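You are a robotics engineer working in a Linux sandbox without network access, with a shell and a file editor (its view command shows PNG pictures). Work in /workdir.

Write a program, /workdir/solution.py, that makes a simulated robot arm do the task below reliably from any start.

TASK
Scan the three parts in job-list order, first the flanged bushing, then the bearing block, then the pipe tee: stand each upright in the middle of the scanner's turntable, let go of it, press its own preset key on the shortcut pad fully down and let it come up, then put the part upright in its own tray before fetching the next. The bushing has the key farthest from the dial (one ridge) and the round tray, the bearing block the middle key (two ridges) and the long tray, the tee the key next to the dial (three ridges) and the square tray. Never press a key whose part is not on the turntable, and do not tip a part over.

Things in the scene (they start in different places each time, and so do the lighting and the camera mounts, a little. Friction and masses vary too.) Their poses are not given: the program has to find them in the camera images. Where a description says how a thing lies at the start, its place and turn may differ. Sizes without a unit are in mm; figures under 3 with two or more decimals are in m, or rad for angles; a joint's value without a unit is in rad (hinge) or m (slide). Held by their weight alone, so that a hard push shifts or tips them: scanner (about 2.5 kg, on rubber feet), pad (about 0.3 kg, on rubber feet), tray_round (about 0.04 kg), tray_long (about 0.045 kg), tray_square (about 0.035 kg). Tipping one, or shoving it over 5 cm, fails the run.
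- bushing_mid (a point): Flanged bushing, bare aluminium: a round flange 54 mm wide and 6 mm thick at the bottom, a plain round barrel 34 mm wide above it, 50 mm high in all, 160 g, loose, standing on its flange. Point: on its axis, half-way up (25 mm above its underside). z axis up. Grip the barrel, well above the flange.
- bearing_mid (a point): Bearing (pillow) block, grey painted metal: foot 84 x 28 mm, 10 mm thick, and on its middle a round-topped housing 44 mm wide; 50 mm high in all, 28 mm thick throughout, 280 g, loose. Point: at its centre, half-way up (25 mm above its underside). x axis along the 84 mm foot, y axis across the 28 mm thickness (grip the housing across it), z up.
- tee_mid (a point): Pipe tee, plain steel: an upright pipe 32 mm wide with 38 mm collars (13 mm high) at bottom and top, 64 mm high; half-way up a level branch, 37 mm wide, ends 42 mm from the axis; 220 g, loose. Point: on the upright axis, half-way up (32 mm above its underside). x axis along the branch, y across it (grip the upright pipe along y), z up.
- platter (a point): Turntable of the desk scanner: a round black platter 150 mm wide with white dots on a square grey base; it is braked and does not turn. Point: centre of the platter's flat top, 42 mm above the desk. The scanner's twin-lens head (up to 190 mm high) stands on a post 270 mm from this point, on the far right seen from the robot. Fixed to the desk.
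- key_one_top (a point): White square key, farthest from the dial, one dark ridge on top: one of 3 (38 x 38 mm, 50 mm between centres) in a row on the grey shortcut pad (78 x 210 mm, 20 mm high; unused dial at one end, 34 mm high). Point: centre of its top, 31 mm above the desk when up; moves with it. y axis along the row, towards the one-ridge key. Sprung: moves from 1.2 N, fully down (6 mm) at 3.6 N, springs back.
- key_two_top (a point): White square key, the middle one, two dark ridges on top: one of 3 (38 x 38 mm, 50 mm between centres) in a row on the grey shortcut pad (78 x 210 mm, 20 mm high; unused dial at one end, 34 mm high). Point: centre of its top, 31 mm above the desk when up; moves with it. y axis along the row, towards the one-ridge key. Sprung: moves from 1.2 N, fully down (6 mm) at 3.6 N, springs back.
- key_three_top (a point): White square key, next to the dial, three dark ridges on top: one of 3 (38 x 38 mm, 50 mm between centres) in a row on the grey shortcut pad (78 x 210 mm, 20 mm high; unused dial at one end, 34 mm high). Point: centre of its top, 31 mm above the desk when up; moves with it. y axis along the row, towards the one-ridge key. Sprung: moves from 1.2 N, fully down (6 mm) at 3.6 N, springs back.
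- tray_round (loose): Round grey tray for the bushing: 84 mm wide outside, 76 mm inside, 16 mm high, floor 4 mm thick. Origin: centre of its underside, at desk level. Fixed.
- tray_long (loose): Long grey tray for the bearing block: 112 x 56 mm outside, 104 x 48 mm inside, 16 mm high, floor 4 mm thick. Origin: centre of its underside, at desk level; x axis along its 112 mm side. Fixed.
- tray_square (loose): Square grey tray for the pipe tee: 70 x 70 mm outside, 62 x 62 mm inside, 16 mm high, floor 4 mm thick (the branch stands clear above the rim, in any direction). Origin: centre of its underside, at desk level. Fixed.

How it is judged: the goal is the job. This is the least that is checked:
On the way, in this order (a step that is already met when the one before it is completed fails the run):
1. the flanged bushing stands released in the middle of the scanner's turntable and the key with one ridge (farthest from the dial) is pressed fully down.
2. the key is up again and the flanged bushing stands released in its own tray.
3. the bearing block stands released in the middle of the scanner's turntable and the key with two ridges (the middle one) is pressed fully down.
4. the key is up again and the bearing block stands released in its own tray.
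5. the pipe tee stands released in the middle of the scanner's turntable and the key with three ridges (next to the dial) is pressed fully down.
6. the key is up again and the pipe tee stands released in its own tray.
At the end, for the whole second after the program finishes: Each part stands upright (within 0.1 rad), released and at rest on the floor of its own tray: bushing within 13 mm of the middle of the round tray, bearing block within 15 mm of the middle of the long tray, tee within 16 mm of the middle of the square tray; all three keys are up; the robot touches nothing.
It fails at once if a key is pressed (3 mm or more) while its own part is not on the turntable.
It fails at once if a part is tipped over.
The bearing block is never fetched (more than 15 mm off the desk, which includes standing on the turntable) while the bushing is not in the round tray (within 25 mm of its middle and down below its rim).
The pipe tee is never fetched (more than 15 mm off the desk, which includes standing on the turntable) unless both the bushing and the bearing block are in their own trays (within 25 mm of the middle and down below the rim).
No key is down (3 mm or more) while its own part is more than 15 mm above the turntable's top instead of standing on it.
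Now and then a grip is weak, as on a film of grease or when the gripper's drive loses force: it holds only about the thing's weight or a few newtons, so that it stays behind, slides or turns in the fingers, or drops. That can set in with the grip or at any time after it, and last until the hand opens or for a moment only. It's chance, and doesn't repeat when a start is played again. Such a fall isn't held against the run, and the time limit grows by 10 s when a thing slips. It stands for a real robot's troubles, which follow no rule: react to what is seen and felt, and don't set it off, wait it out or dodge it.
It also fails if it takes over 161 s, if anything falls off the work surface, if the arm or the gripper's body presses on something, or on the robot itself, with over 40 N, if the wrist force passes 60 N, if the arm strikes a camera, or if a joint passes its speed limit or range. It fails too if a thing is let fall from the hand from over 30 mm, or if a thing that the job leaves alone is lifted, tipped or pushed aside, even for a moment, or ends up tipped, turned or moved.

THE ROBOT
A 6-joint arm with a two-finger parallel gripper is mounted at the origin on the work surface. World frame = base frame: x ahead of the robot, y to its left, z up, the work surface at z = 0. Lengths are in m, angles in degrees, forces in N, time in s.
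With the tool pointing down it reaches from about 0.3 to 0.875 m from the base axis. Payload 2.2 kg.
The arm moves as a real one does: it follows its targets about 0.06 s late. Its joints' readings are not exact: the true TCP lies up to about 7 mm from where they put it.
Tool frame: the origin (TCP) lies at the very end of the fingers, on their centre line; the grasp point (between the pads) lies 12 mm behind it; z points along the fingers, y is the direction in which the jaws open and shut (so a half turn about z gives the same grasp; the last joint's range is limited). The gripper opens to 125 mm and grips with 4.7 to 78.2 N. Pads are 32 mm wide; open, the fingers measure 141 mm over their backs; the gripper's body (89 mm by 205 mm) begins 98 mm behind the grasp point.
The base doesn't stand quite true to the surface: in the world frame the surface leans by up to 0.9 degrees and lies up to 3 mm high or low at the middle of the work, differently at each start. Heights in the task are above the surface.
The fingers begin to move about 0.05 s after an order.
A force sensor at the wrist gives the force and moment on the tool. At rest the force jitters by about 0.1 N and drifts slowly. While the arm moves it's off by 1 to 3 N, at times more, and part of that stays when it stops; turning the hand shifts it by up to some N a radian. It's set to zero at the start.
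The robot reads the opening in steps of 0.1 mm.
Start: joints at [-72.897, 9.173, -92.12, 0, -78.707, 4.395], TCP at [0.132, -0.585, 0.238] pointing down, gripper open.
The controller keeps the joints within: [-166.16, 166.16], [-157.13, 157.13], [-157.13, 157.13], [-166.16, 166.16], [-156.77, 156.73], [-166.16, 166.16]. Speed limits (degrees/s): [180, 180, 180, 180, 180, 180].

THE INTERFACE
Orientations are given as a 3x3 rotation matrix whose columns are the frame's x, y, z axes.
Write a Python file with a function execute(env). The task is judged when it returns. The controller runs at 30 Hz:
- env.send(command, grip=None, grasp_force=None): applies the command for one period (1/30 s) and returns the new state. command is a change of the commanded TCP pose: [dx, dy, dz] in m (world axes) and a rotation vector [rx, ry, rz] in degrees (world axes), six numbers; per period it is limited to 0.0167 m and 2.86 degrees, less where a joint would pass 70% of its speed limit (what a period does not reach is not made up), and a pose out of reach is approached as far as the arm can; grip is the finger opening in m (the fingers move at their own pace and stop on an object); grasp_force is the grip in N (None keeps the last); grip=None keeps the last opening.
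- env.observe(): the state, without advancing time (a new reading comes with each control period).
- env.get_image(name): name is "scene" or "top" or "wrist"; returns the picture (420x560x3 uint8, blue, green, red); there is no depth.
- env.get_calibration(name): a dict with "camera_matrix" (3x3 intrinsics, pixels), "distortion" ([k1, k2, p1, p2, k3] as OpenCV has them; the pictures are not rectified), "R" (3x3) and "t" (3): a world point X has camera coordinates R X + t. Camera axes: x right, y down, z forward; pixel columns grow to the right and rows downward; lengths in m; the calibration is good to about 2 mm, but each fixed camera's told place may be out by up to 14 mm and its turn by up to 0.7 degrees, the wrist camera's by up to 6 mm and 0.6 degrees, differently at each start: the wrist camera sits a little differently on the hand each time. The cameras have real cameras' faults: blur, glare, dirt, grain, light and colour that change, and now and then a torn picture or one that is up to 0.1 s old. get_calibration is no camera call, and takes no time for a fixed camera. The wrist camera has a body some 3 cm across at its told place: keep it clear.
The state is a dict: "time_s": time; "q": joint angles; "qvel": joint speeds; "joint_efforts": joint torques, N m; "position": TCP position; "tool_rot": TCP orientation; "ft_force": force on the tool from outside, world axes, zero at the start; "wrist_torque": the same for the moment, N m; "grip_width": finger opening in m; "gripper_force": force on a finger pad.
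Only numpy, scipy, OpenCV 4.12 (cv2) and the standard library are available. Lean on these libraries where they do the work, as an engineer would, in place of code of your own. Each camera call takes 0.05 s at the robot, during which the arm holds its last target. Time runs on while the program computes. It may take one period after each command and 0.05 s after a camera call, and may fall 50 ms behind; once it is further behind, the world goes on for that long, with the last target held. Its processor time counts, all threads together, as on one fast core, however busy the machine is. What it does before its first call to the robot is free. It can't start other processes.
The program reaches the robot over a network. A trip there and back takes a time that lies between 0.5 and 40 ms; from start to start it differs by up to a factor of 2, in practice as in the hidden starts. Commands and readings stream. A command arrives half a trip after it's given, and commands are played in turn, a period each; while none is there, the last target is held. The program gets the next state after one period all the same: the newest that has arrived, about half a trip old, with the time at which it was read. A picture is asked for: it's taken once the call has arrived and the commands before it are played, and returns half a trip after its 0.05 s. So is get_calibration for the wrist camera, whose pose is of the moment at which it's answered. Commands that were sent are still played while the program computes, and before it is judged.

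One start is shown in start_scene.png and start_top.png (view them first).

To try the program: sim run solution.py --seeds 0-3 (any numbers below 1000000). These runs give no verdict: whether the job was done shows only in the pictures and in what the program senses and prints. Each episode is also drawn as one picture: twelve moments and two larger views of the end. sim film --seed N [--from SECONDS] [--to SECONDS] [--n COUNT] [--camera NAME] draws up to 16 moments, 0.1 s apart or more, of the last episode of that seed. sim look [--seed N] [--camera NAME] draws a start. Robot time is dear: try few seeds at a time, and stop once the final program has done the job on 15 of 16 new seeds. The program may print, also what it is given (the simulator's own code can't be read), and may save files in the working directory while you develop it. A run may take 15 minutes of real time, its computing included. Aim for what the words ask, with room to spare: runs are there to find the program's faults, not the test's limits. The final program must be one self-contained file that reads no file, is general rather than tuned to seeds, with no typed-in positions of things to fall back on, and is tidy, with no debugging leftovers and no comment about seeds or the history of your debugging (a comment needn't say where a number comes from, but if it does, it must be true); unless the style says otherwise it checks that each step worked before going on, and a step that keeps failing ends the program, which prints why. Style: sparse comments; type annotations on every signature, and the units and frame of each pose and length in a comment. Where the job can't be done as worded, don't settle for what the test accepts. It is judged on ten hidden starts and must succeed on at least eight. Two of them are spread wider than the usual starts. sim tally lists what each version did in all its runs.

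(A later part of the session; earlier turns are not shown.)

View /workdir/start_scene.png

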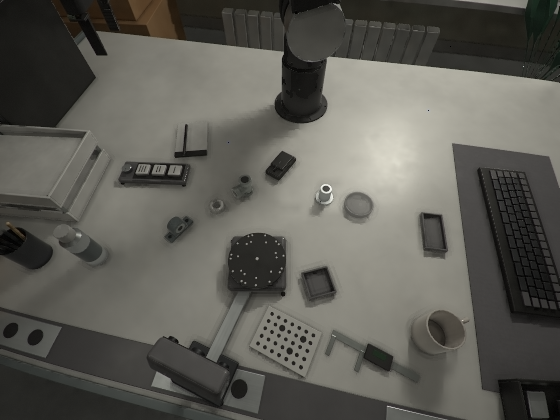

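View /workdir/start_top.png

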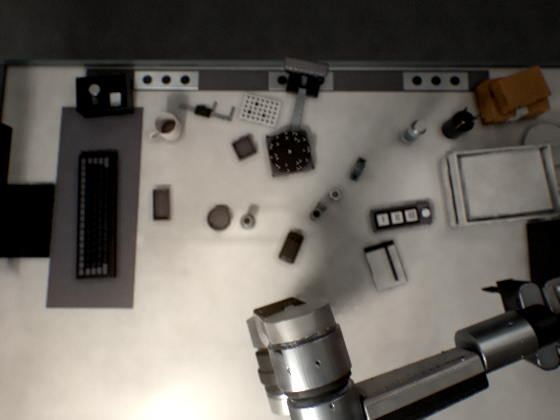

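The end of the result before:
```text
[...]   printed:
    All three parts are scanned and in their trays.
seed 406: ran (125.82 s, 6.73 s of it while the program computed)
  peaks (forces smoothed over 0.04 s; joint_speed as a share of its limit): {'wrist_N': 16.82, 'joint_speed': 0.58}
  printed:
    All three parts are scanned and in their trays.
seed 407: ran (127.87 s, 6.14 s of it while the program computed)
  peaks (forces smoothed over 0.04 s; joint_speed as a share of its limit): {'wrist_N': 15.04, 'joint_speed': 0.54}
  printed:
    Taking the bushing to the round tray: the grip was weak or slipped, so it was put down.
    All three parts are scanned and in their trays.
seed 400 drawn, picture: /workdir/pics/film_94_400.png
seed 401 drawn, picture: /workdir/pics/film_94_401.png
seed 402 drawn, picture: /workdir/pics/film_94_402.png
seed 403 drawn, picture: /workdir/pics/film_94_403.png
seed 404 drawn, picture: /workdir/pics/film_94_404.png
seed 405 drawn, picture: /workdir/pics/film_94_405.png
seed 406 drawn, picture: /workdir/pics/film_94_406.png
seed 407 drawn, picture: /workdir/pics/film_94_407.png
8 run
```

```bash
cd /workdir && sim run solution.py --seeds 408-415
```

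View /workdir/pics/film_94_403.png

```text
seed 408: ran (122.45 s, 6.37 s of it while the program computed)
  peaks (forces smoothed over 0.04 s; joint_speed as a share of its limit): {'wrist_N': 16.45, 'joint_speed': 0.5}
  printed:
    All three parts are scanned and in their trays.
seed 409: ran (131.32 s, 7.27 s of it while the program computed)
  peaks (forces smoothed over 0.04 s; joint_speed as a share of its limit): {'wrist_N': 19.33, 'joint_speed': 0.58}
  printed:
    Taking the bearing to the turntable: it fell from the hand.
    All three parts are scanned and in their trays.
seed 410: ran (130.63 s, 6.41 s of it while the program computed)
  peaks (forces smoothed over 0.04 s; joint_speed as a share of its limit): {'wrist_N': 15.62, 'joint_speed': 0.5}
  printed:
    Taking the tee to the square tray: the grip was weak or slipped, so it was put down.
    Taking the tee to the square tray: the grip was weak or slipped, so it was put down.
    All three parts are scanned and in their trays.
seed 411: ran (129.62 s, 5.97 s of it while the program computed)
  peaks (forces smoothed over 0.04 s; joint_speed as a share of its limit): {'wrist_N': 18.23, 'joint_speed': 0.55}
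  printed:
    Taking the tee to the square tray: the grip was weak or slipped, so it was put down.
    All three parts are scanned and in their trays.
seed 412: ran (129.69 s, 6.08 s of it while the program computed)
  peaks (forces smoothed over 0.04 s; joint_speed as a share of its limit): {'wrist_N': 16.05, 'joint_speed': 0.48}
  printed:
    Taking the tee to the turntable: it came to stand off the middle.
    All three parts are scanned and in their trays.
seed 413: ran (130.32 s, 5.93 s of it while the program computed)
  peaks (forces smoothed over 0.04 s; joint_speed as a share of its limit): {'wrist_N': 13.86, 'joint_speed': 0.55}
  printed:
    Taking the bushing to the round tray: the grip was weak or slipped, so it was put down.
    All three parts are scanned and in their trays.
seed 414: ran (121.22 s, 6.5 s of it while the program computed)
  peaks (forces smoothed over 0.04 s; joint_speed as a share of its limit): {'wrist_N': 13.51, 'joint_speed': 0.56}
  printed:
    All three parts are scanned and in their trays.
seed 415: ran (133.88 s, 6.55 s of it while the program computed)
  peaks (forces smoothed over 0.04 s; joint_speed as a share of its limit): {'wrist_N': 13.03, 'joint_speed': 0.57}
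  printed:
    Taking the bushing to the round tray: the grip was weak or slipped, so it was put down.
    Taking the bushing to the round tray: the grip was weak or slipped, so it was put down.
    All three parts are scanned and in their trays.
seed 408 drawn, picture: /workdir/pics/film_102_408.png
seed 409 drawn, picture: /workdir/pics/film_102_409.png
seed 410 drawn, picture: /workdir/pics/film_102_410.png
seed 411 drawn, picture: /workdir/pics/film_102_411.png
seed 412 drawn, picture: /workdir/pics/film_102_412.png
seed 413 drawn, picture: /workdir/pics/film_102_413.png
seed 414 drawn, picture: /workdir/pics/film_102_414.png
seed 415 drawn, picture: /workdir/pics/film_102_415.png
8 run
```

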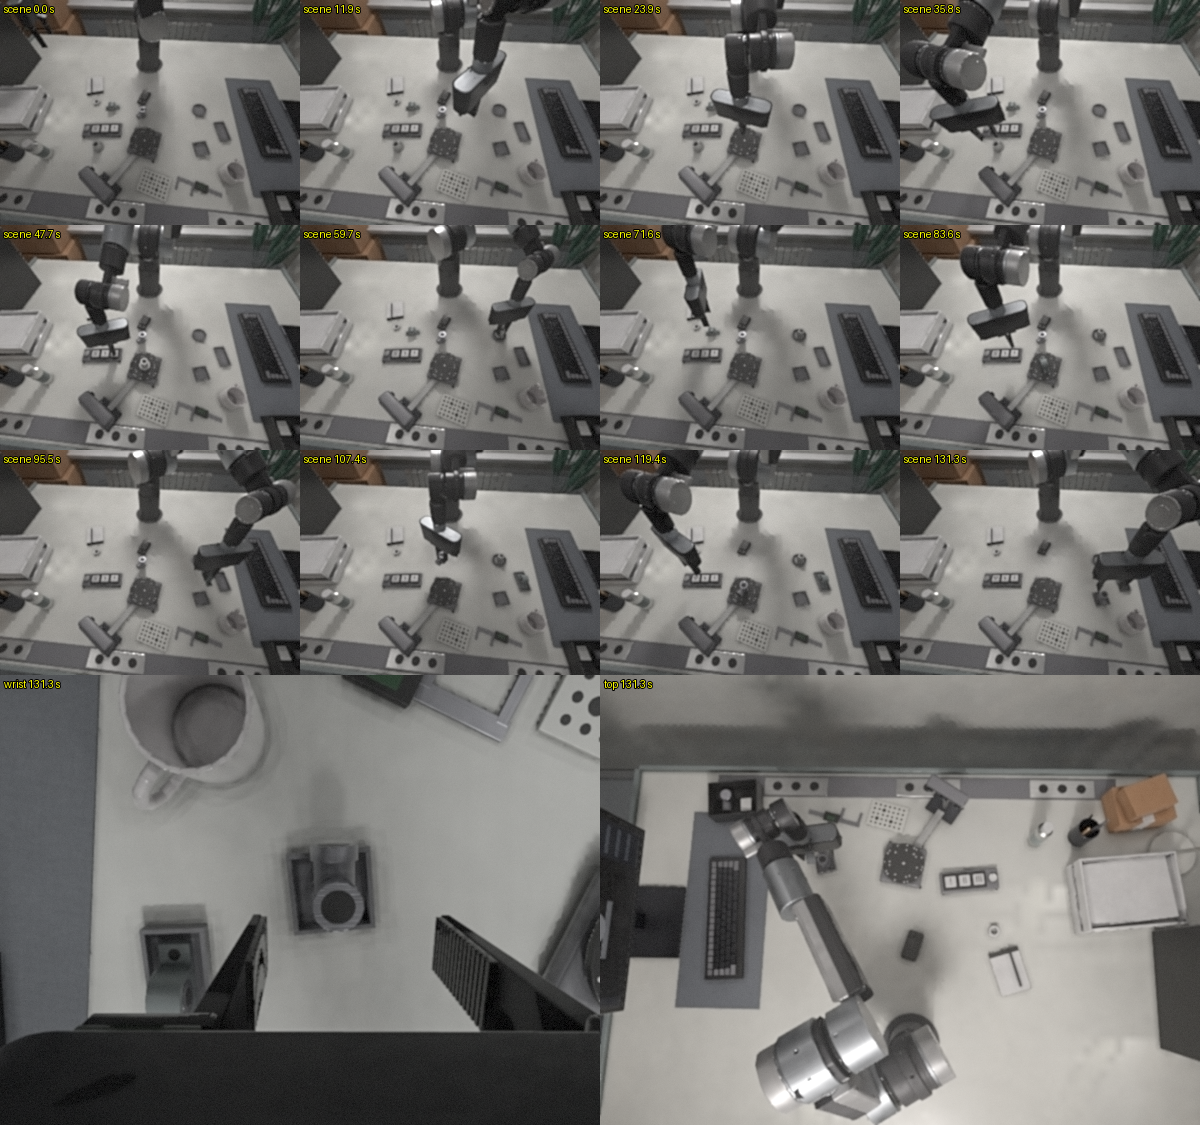

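```bash
cd /workdir && python3 - <<'E'
import cv2,glob,numpy as np
for k,rng in enumerate((range(400,408),range(408,416))):
    T=[]
    for s in rng:
        im=cv2.imread(glob.glob(f'pics/film_*_{s}.png')[0])
        a=cv2.resize(im[450+60:675,600+50:900-20],(418,300),interpolation=cv2.INTER_CUBIC)
        b=cv2.resize(im[675:,:600],(400,300),interpolation=cv2.INTER_AREA)
        t=np.hstack([a,b]); cv2.putText(t,str(s),(5,25),0,0.8,(0,0,255),2); T.append(t)
    cv2.imwrite(f'pics/end{k}.png',np.vstack([np.hstack(T[i:i+2]) for i in range(0,8,2)]))
E
sim film --seed 409 --from 63 --to 72 --n 16 --camera wrist; sim film --seed 412 --from 95 --to 110 --n 16 --camera wrist
```

View /workdir/pics/end0.png

View /workdir/pics/end1.png

```text
picture: /workdir/pics/part_6_409.png
picture: /workdir/pics/part_7_412.png
```

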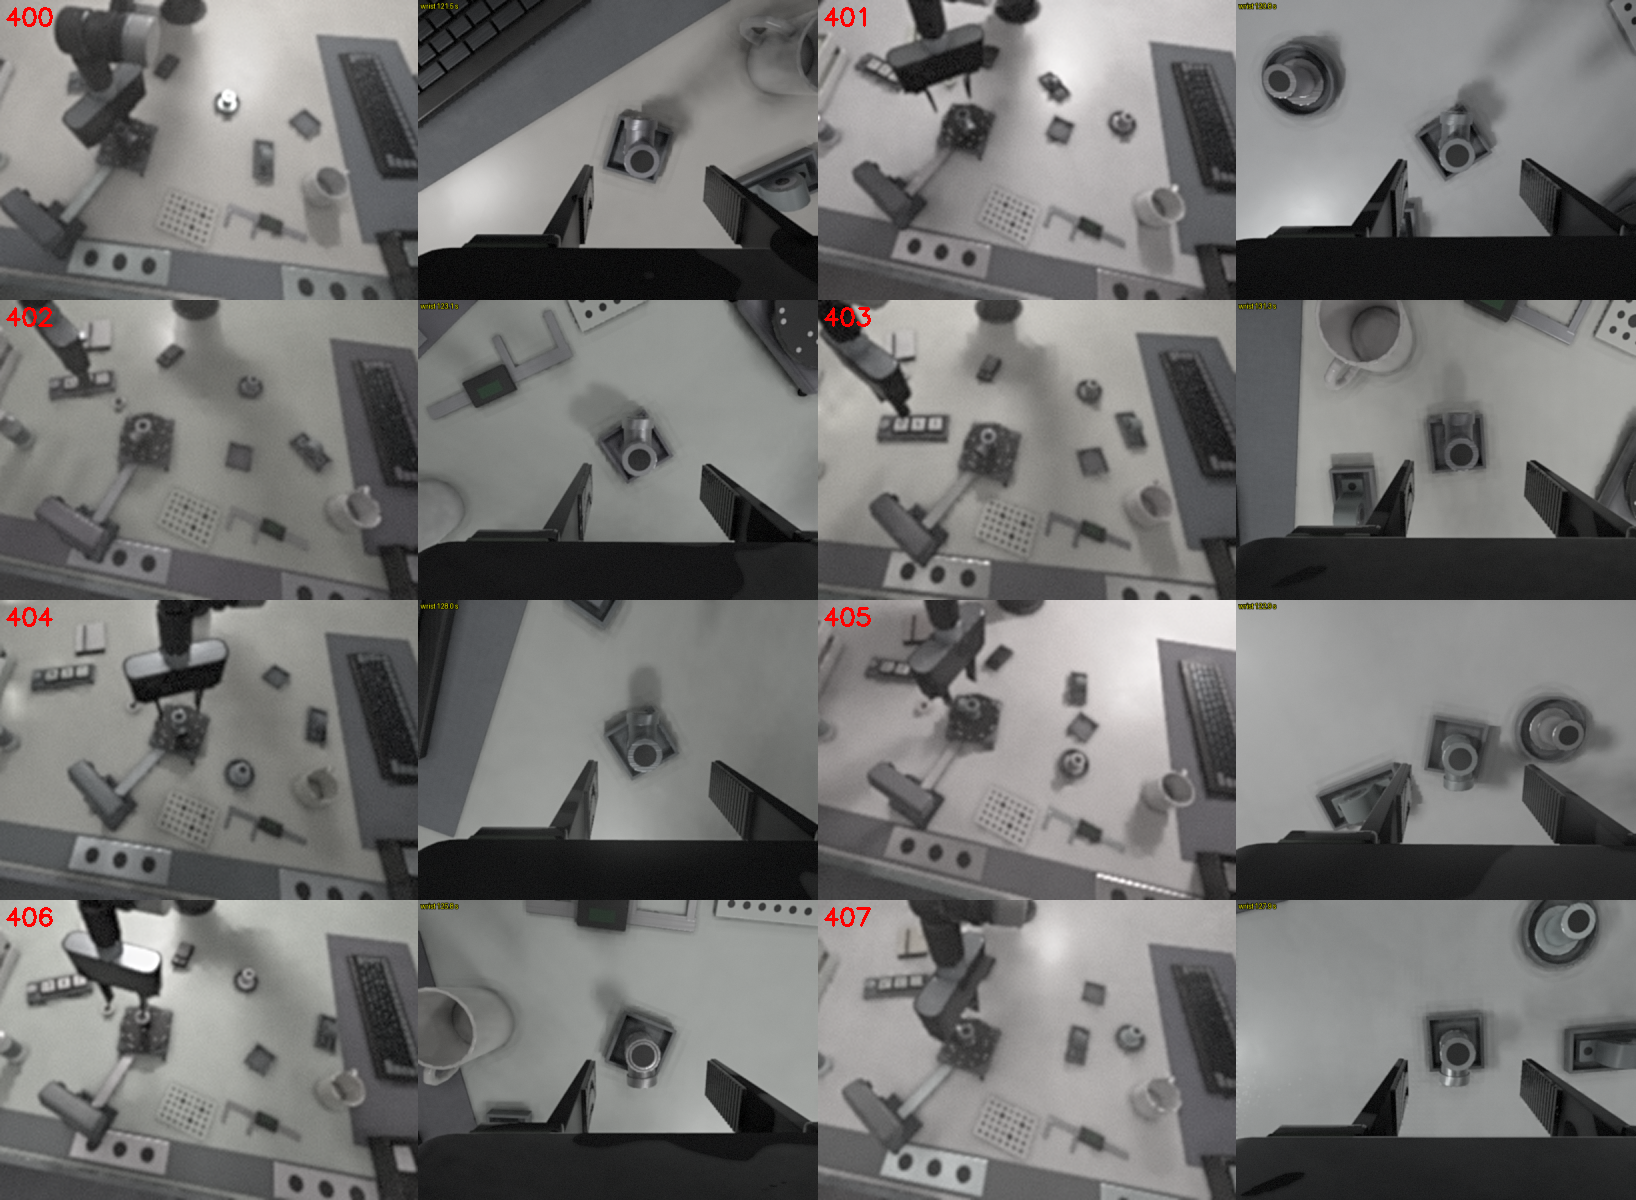

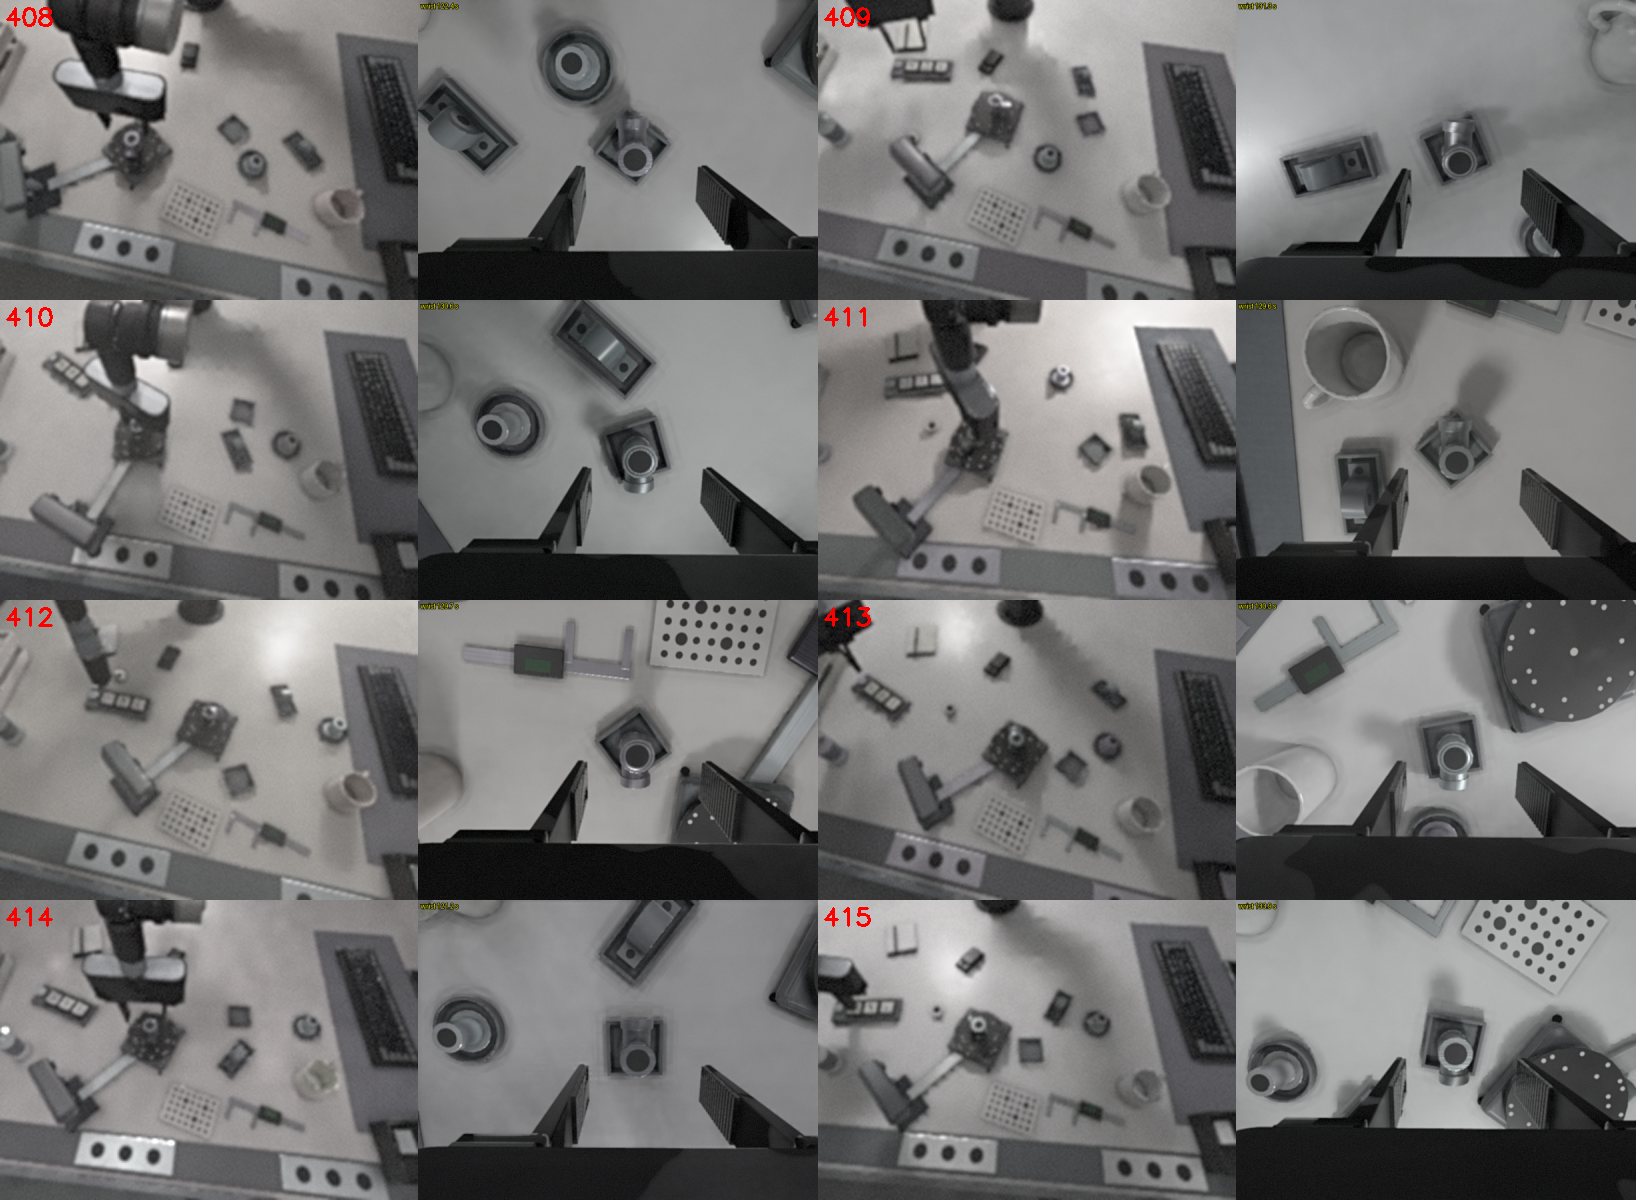

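View /workdir/pics/part_6_409.png

View /workdir/pics/part_7_412.png

```bash
cd /workdir && sim tally; cmp solution.py dev/v6.py && echo same
```

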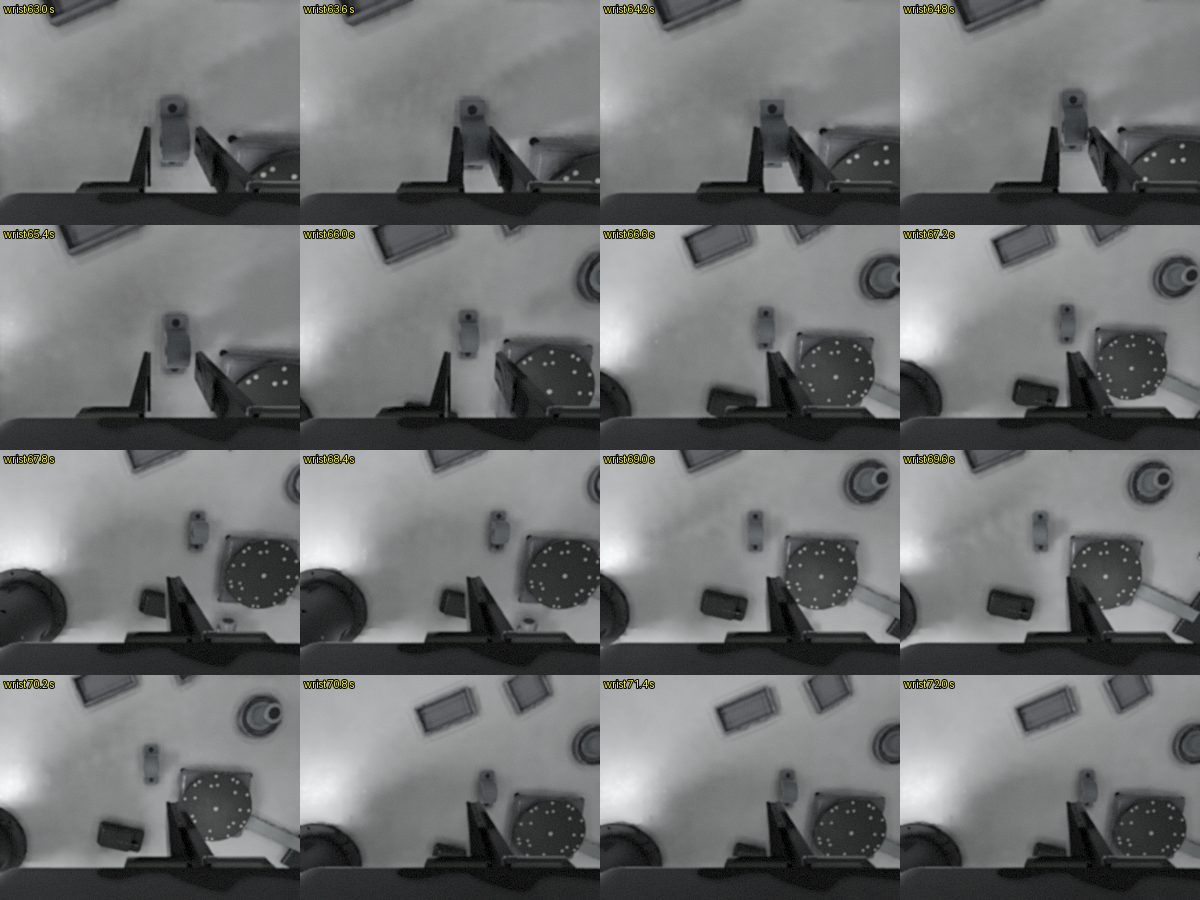

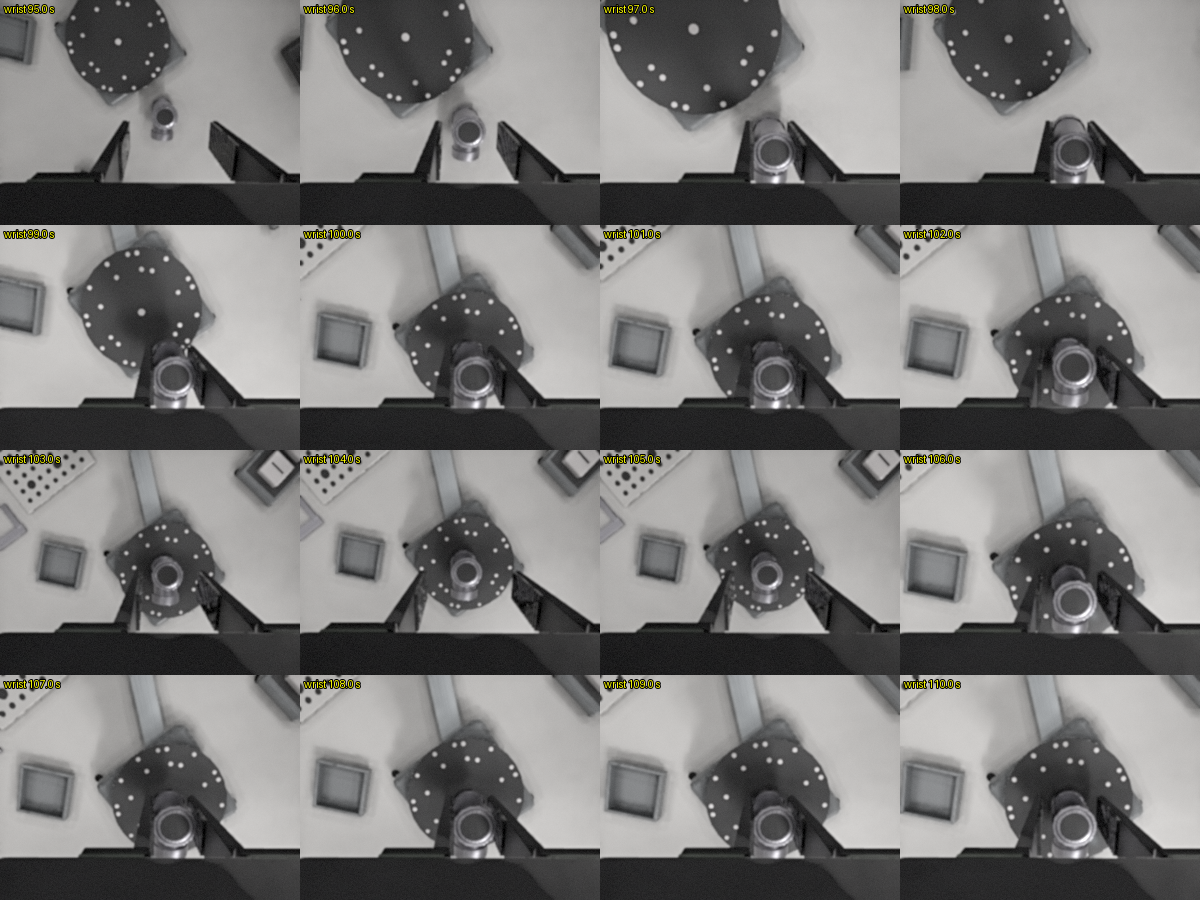

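```text
versions 1-8: 38 runs
version 9, dev/logged.py: 1 runs, on seeds 16; peak wrist force 14 N, highest fall 0 mm, largest shift of a thing to be left alone 0 mm
version 10, dev/logged.py: 4 runs, on seeds 20-23; peak wrist force 18 N, highest fall 55 mm, largest shift of a thing to be left alone 0 mm
version 11, dev/logged.py: 8 runs, on seeds 24-31; peak wrist force 19 N, highest fall 1 mm, largest shift of a thing to be left alone 0 mm
version 12, dev/logged.py: 3 runs, on seeds 28-29,31; peak wrist force 15 N, highest fall 0 mm, largest shift of a thing to be left alone 0 mm
version 13, solution.py: 8 runs, on seeds 100-107; peak wrist force 19 N, highest fall 2 mm, largest shift of a thing to be left alone 0 mm
version 14, dev/logged.py: 3 runs, on seeds 40-42; peak wrist force 15 N, highest fall 43 mm, largest shift of a thing to be left alone 0 mm
version 15, solution.py: 8 runs, on seeds 200-207; peak wrist force 20 N, highest fall 0 mm, largest shift of a thing to be left alone 0 mm
version 16, dev/logged.py: 1 runs, on seeds 204; peak wrist force 9 N, highest fall 0 mm, largest shift of a thing to be left alone 0 mm
version 17, dev/logged.py: 3 runs, on seeds 7,20,204; peak wrist force 16 N, highest fall 0 mm, largest shift of a thing to be left alone 0 mm
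version 18, solution.py: 8 runs, on seeds 300-307; peak wrist force 18 N, highest fall 0 mm, largest shift of a thing to be left alone 0 mm
version 19, dev/logged.py: 1 runs, on seeds 302; peak wrist force 11 N, highest fall 0 mm, largest shift of a thing to be left alone 0 mm
version 20, solution.py as it stands: 16 runs, on seeds 400-415; peak wrist force 19 N, highest fall 5 mm, largest shift of a thing to be left alone 0 mm
same
```

```bash
cd /workdir && p=$(sim film --seed 412 --from 100.8 --to 102.3 --n 16 --camera wrist | awk '{print $2}'); cp $p pics/m0.png
```

View /workdir/pics/m0.png

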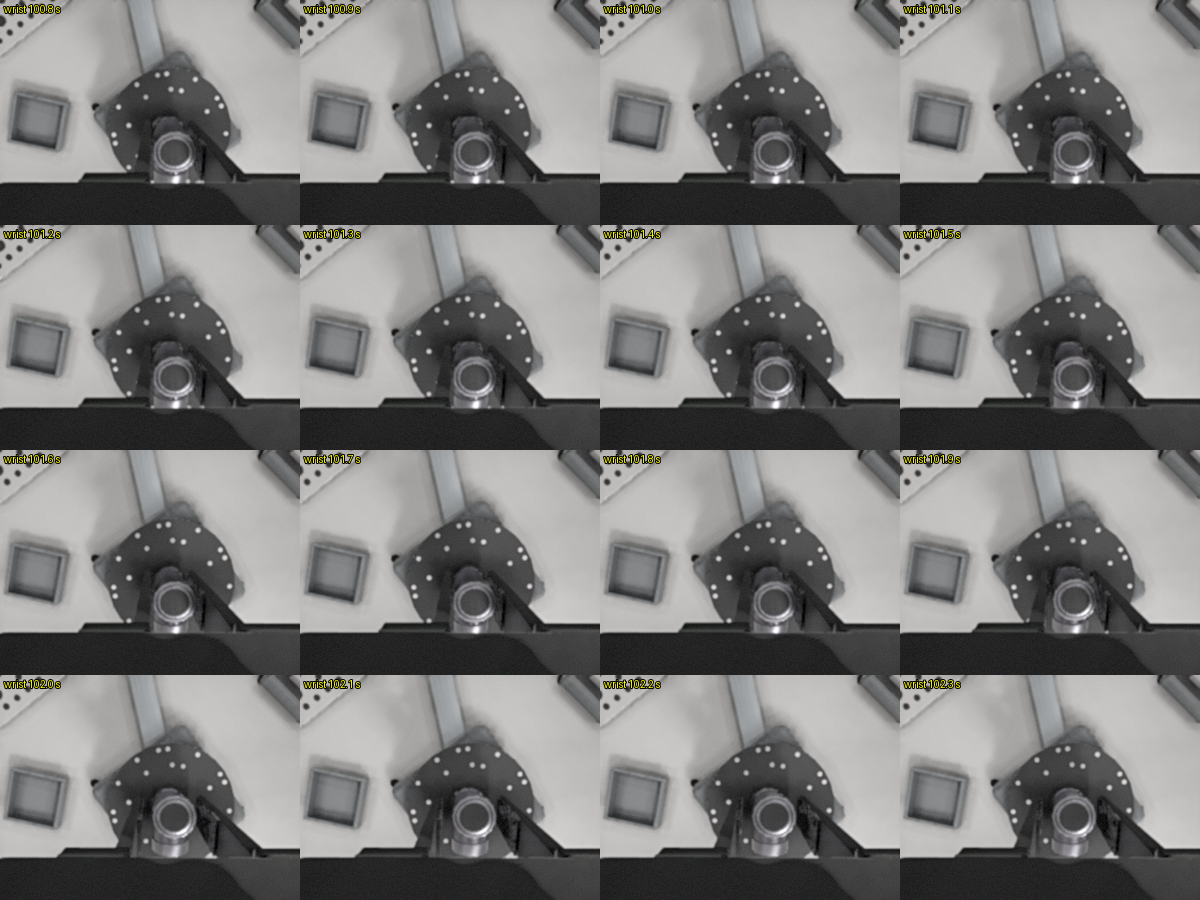

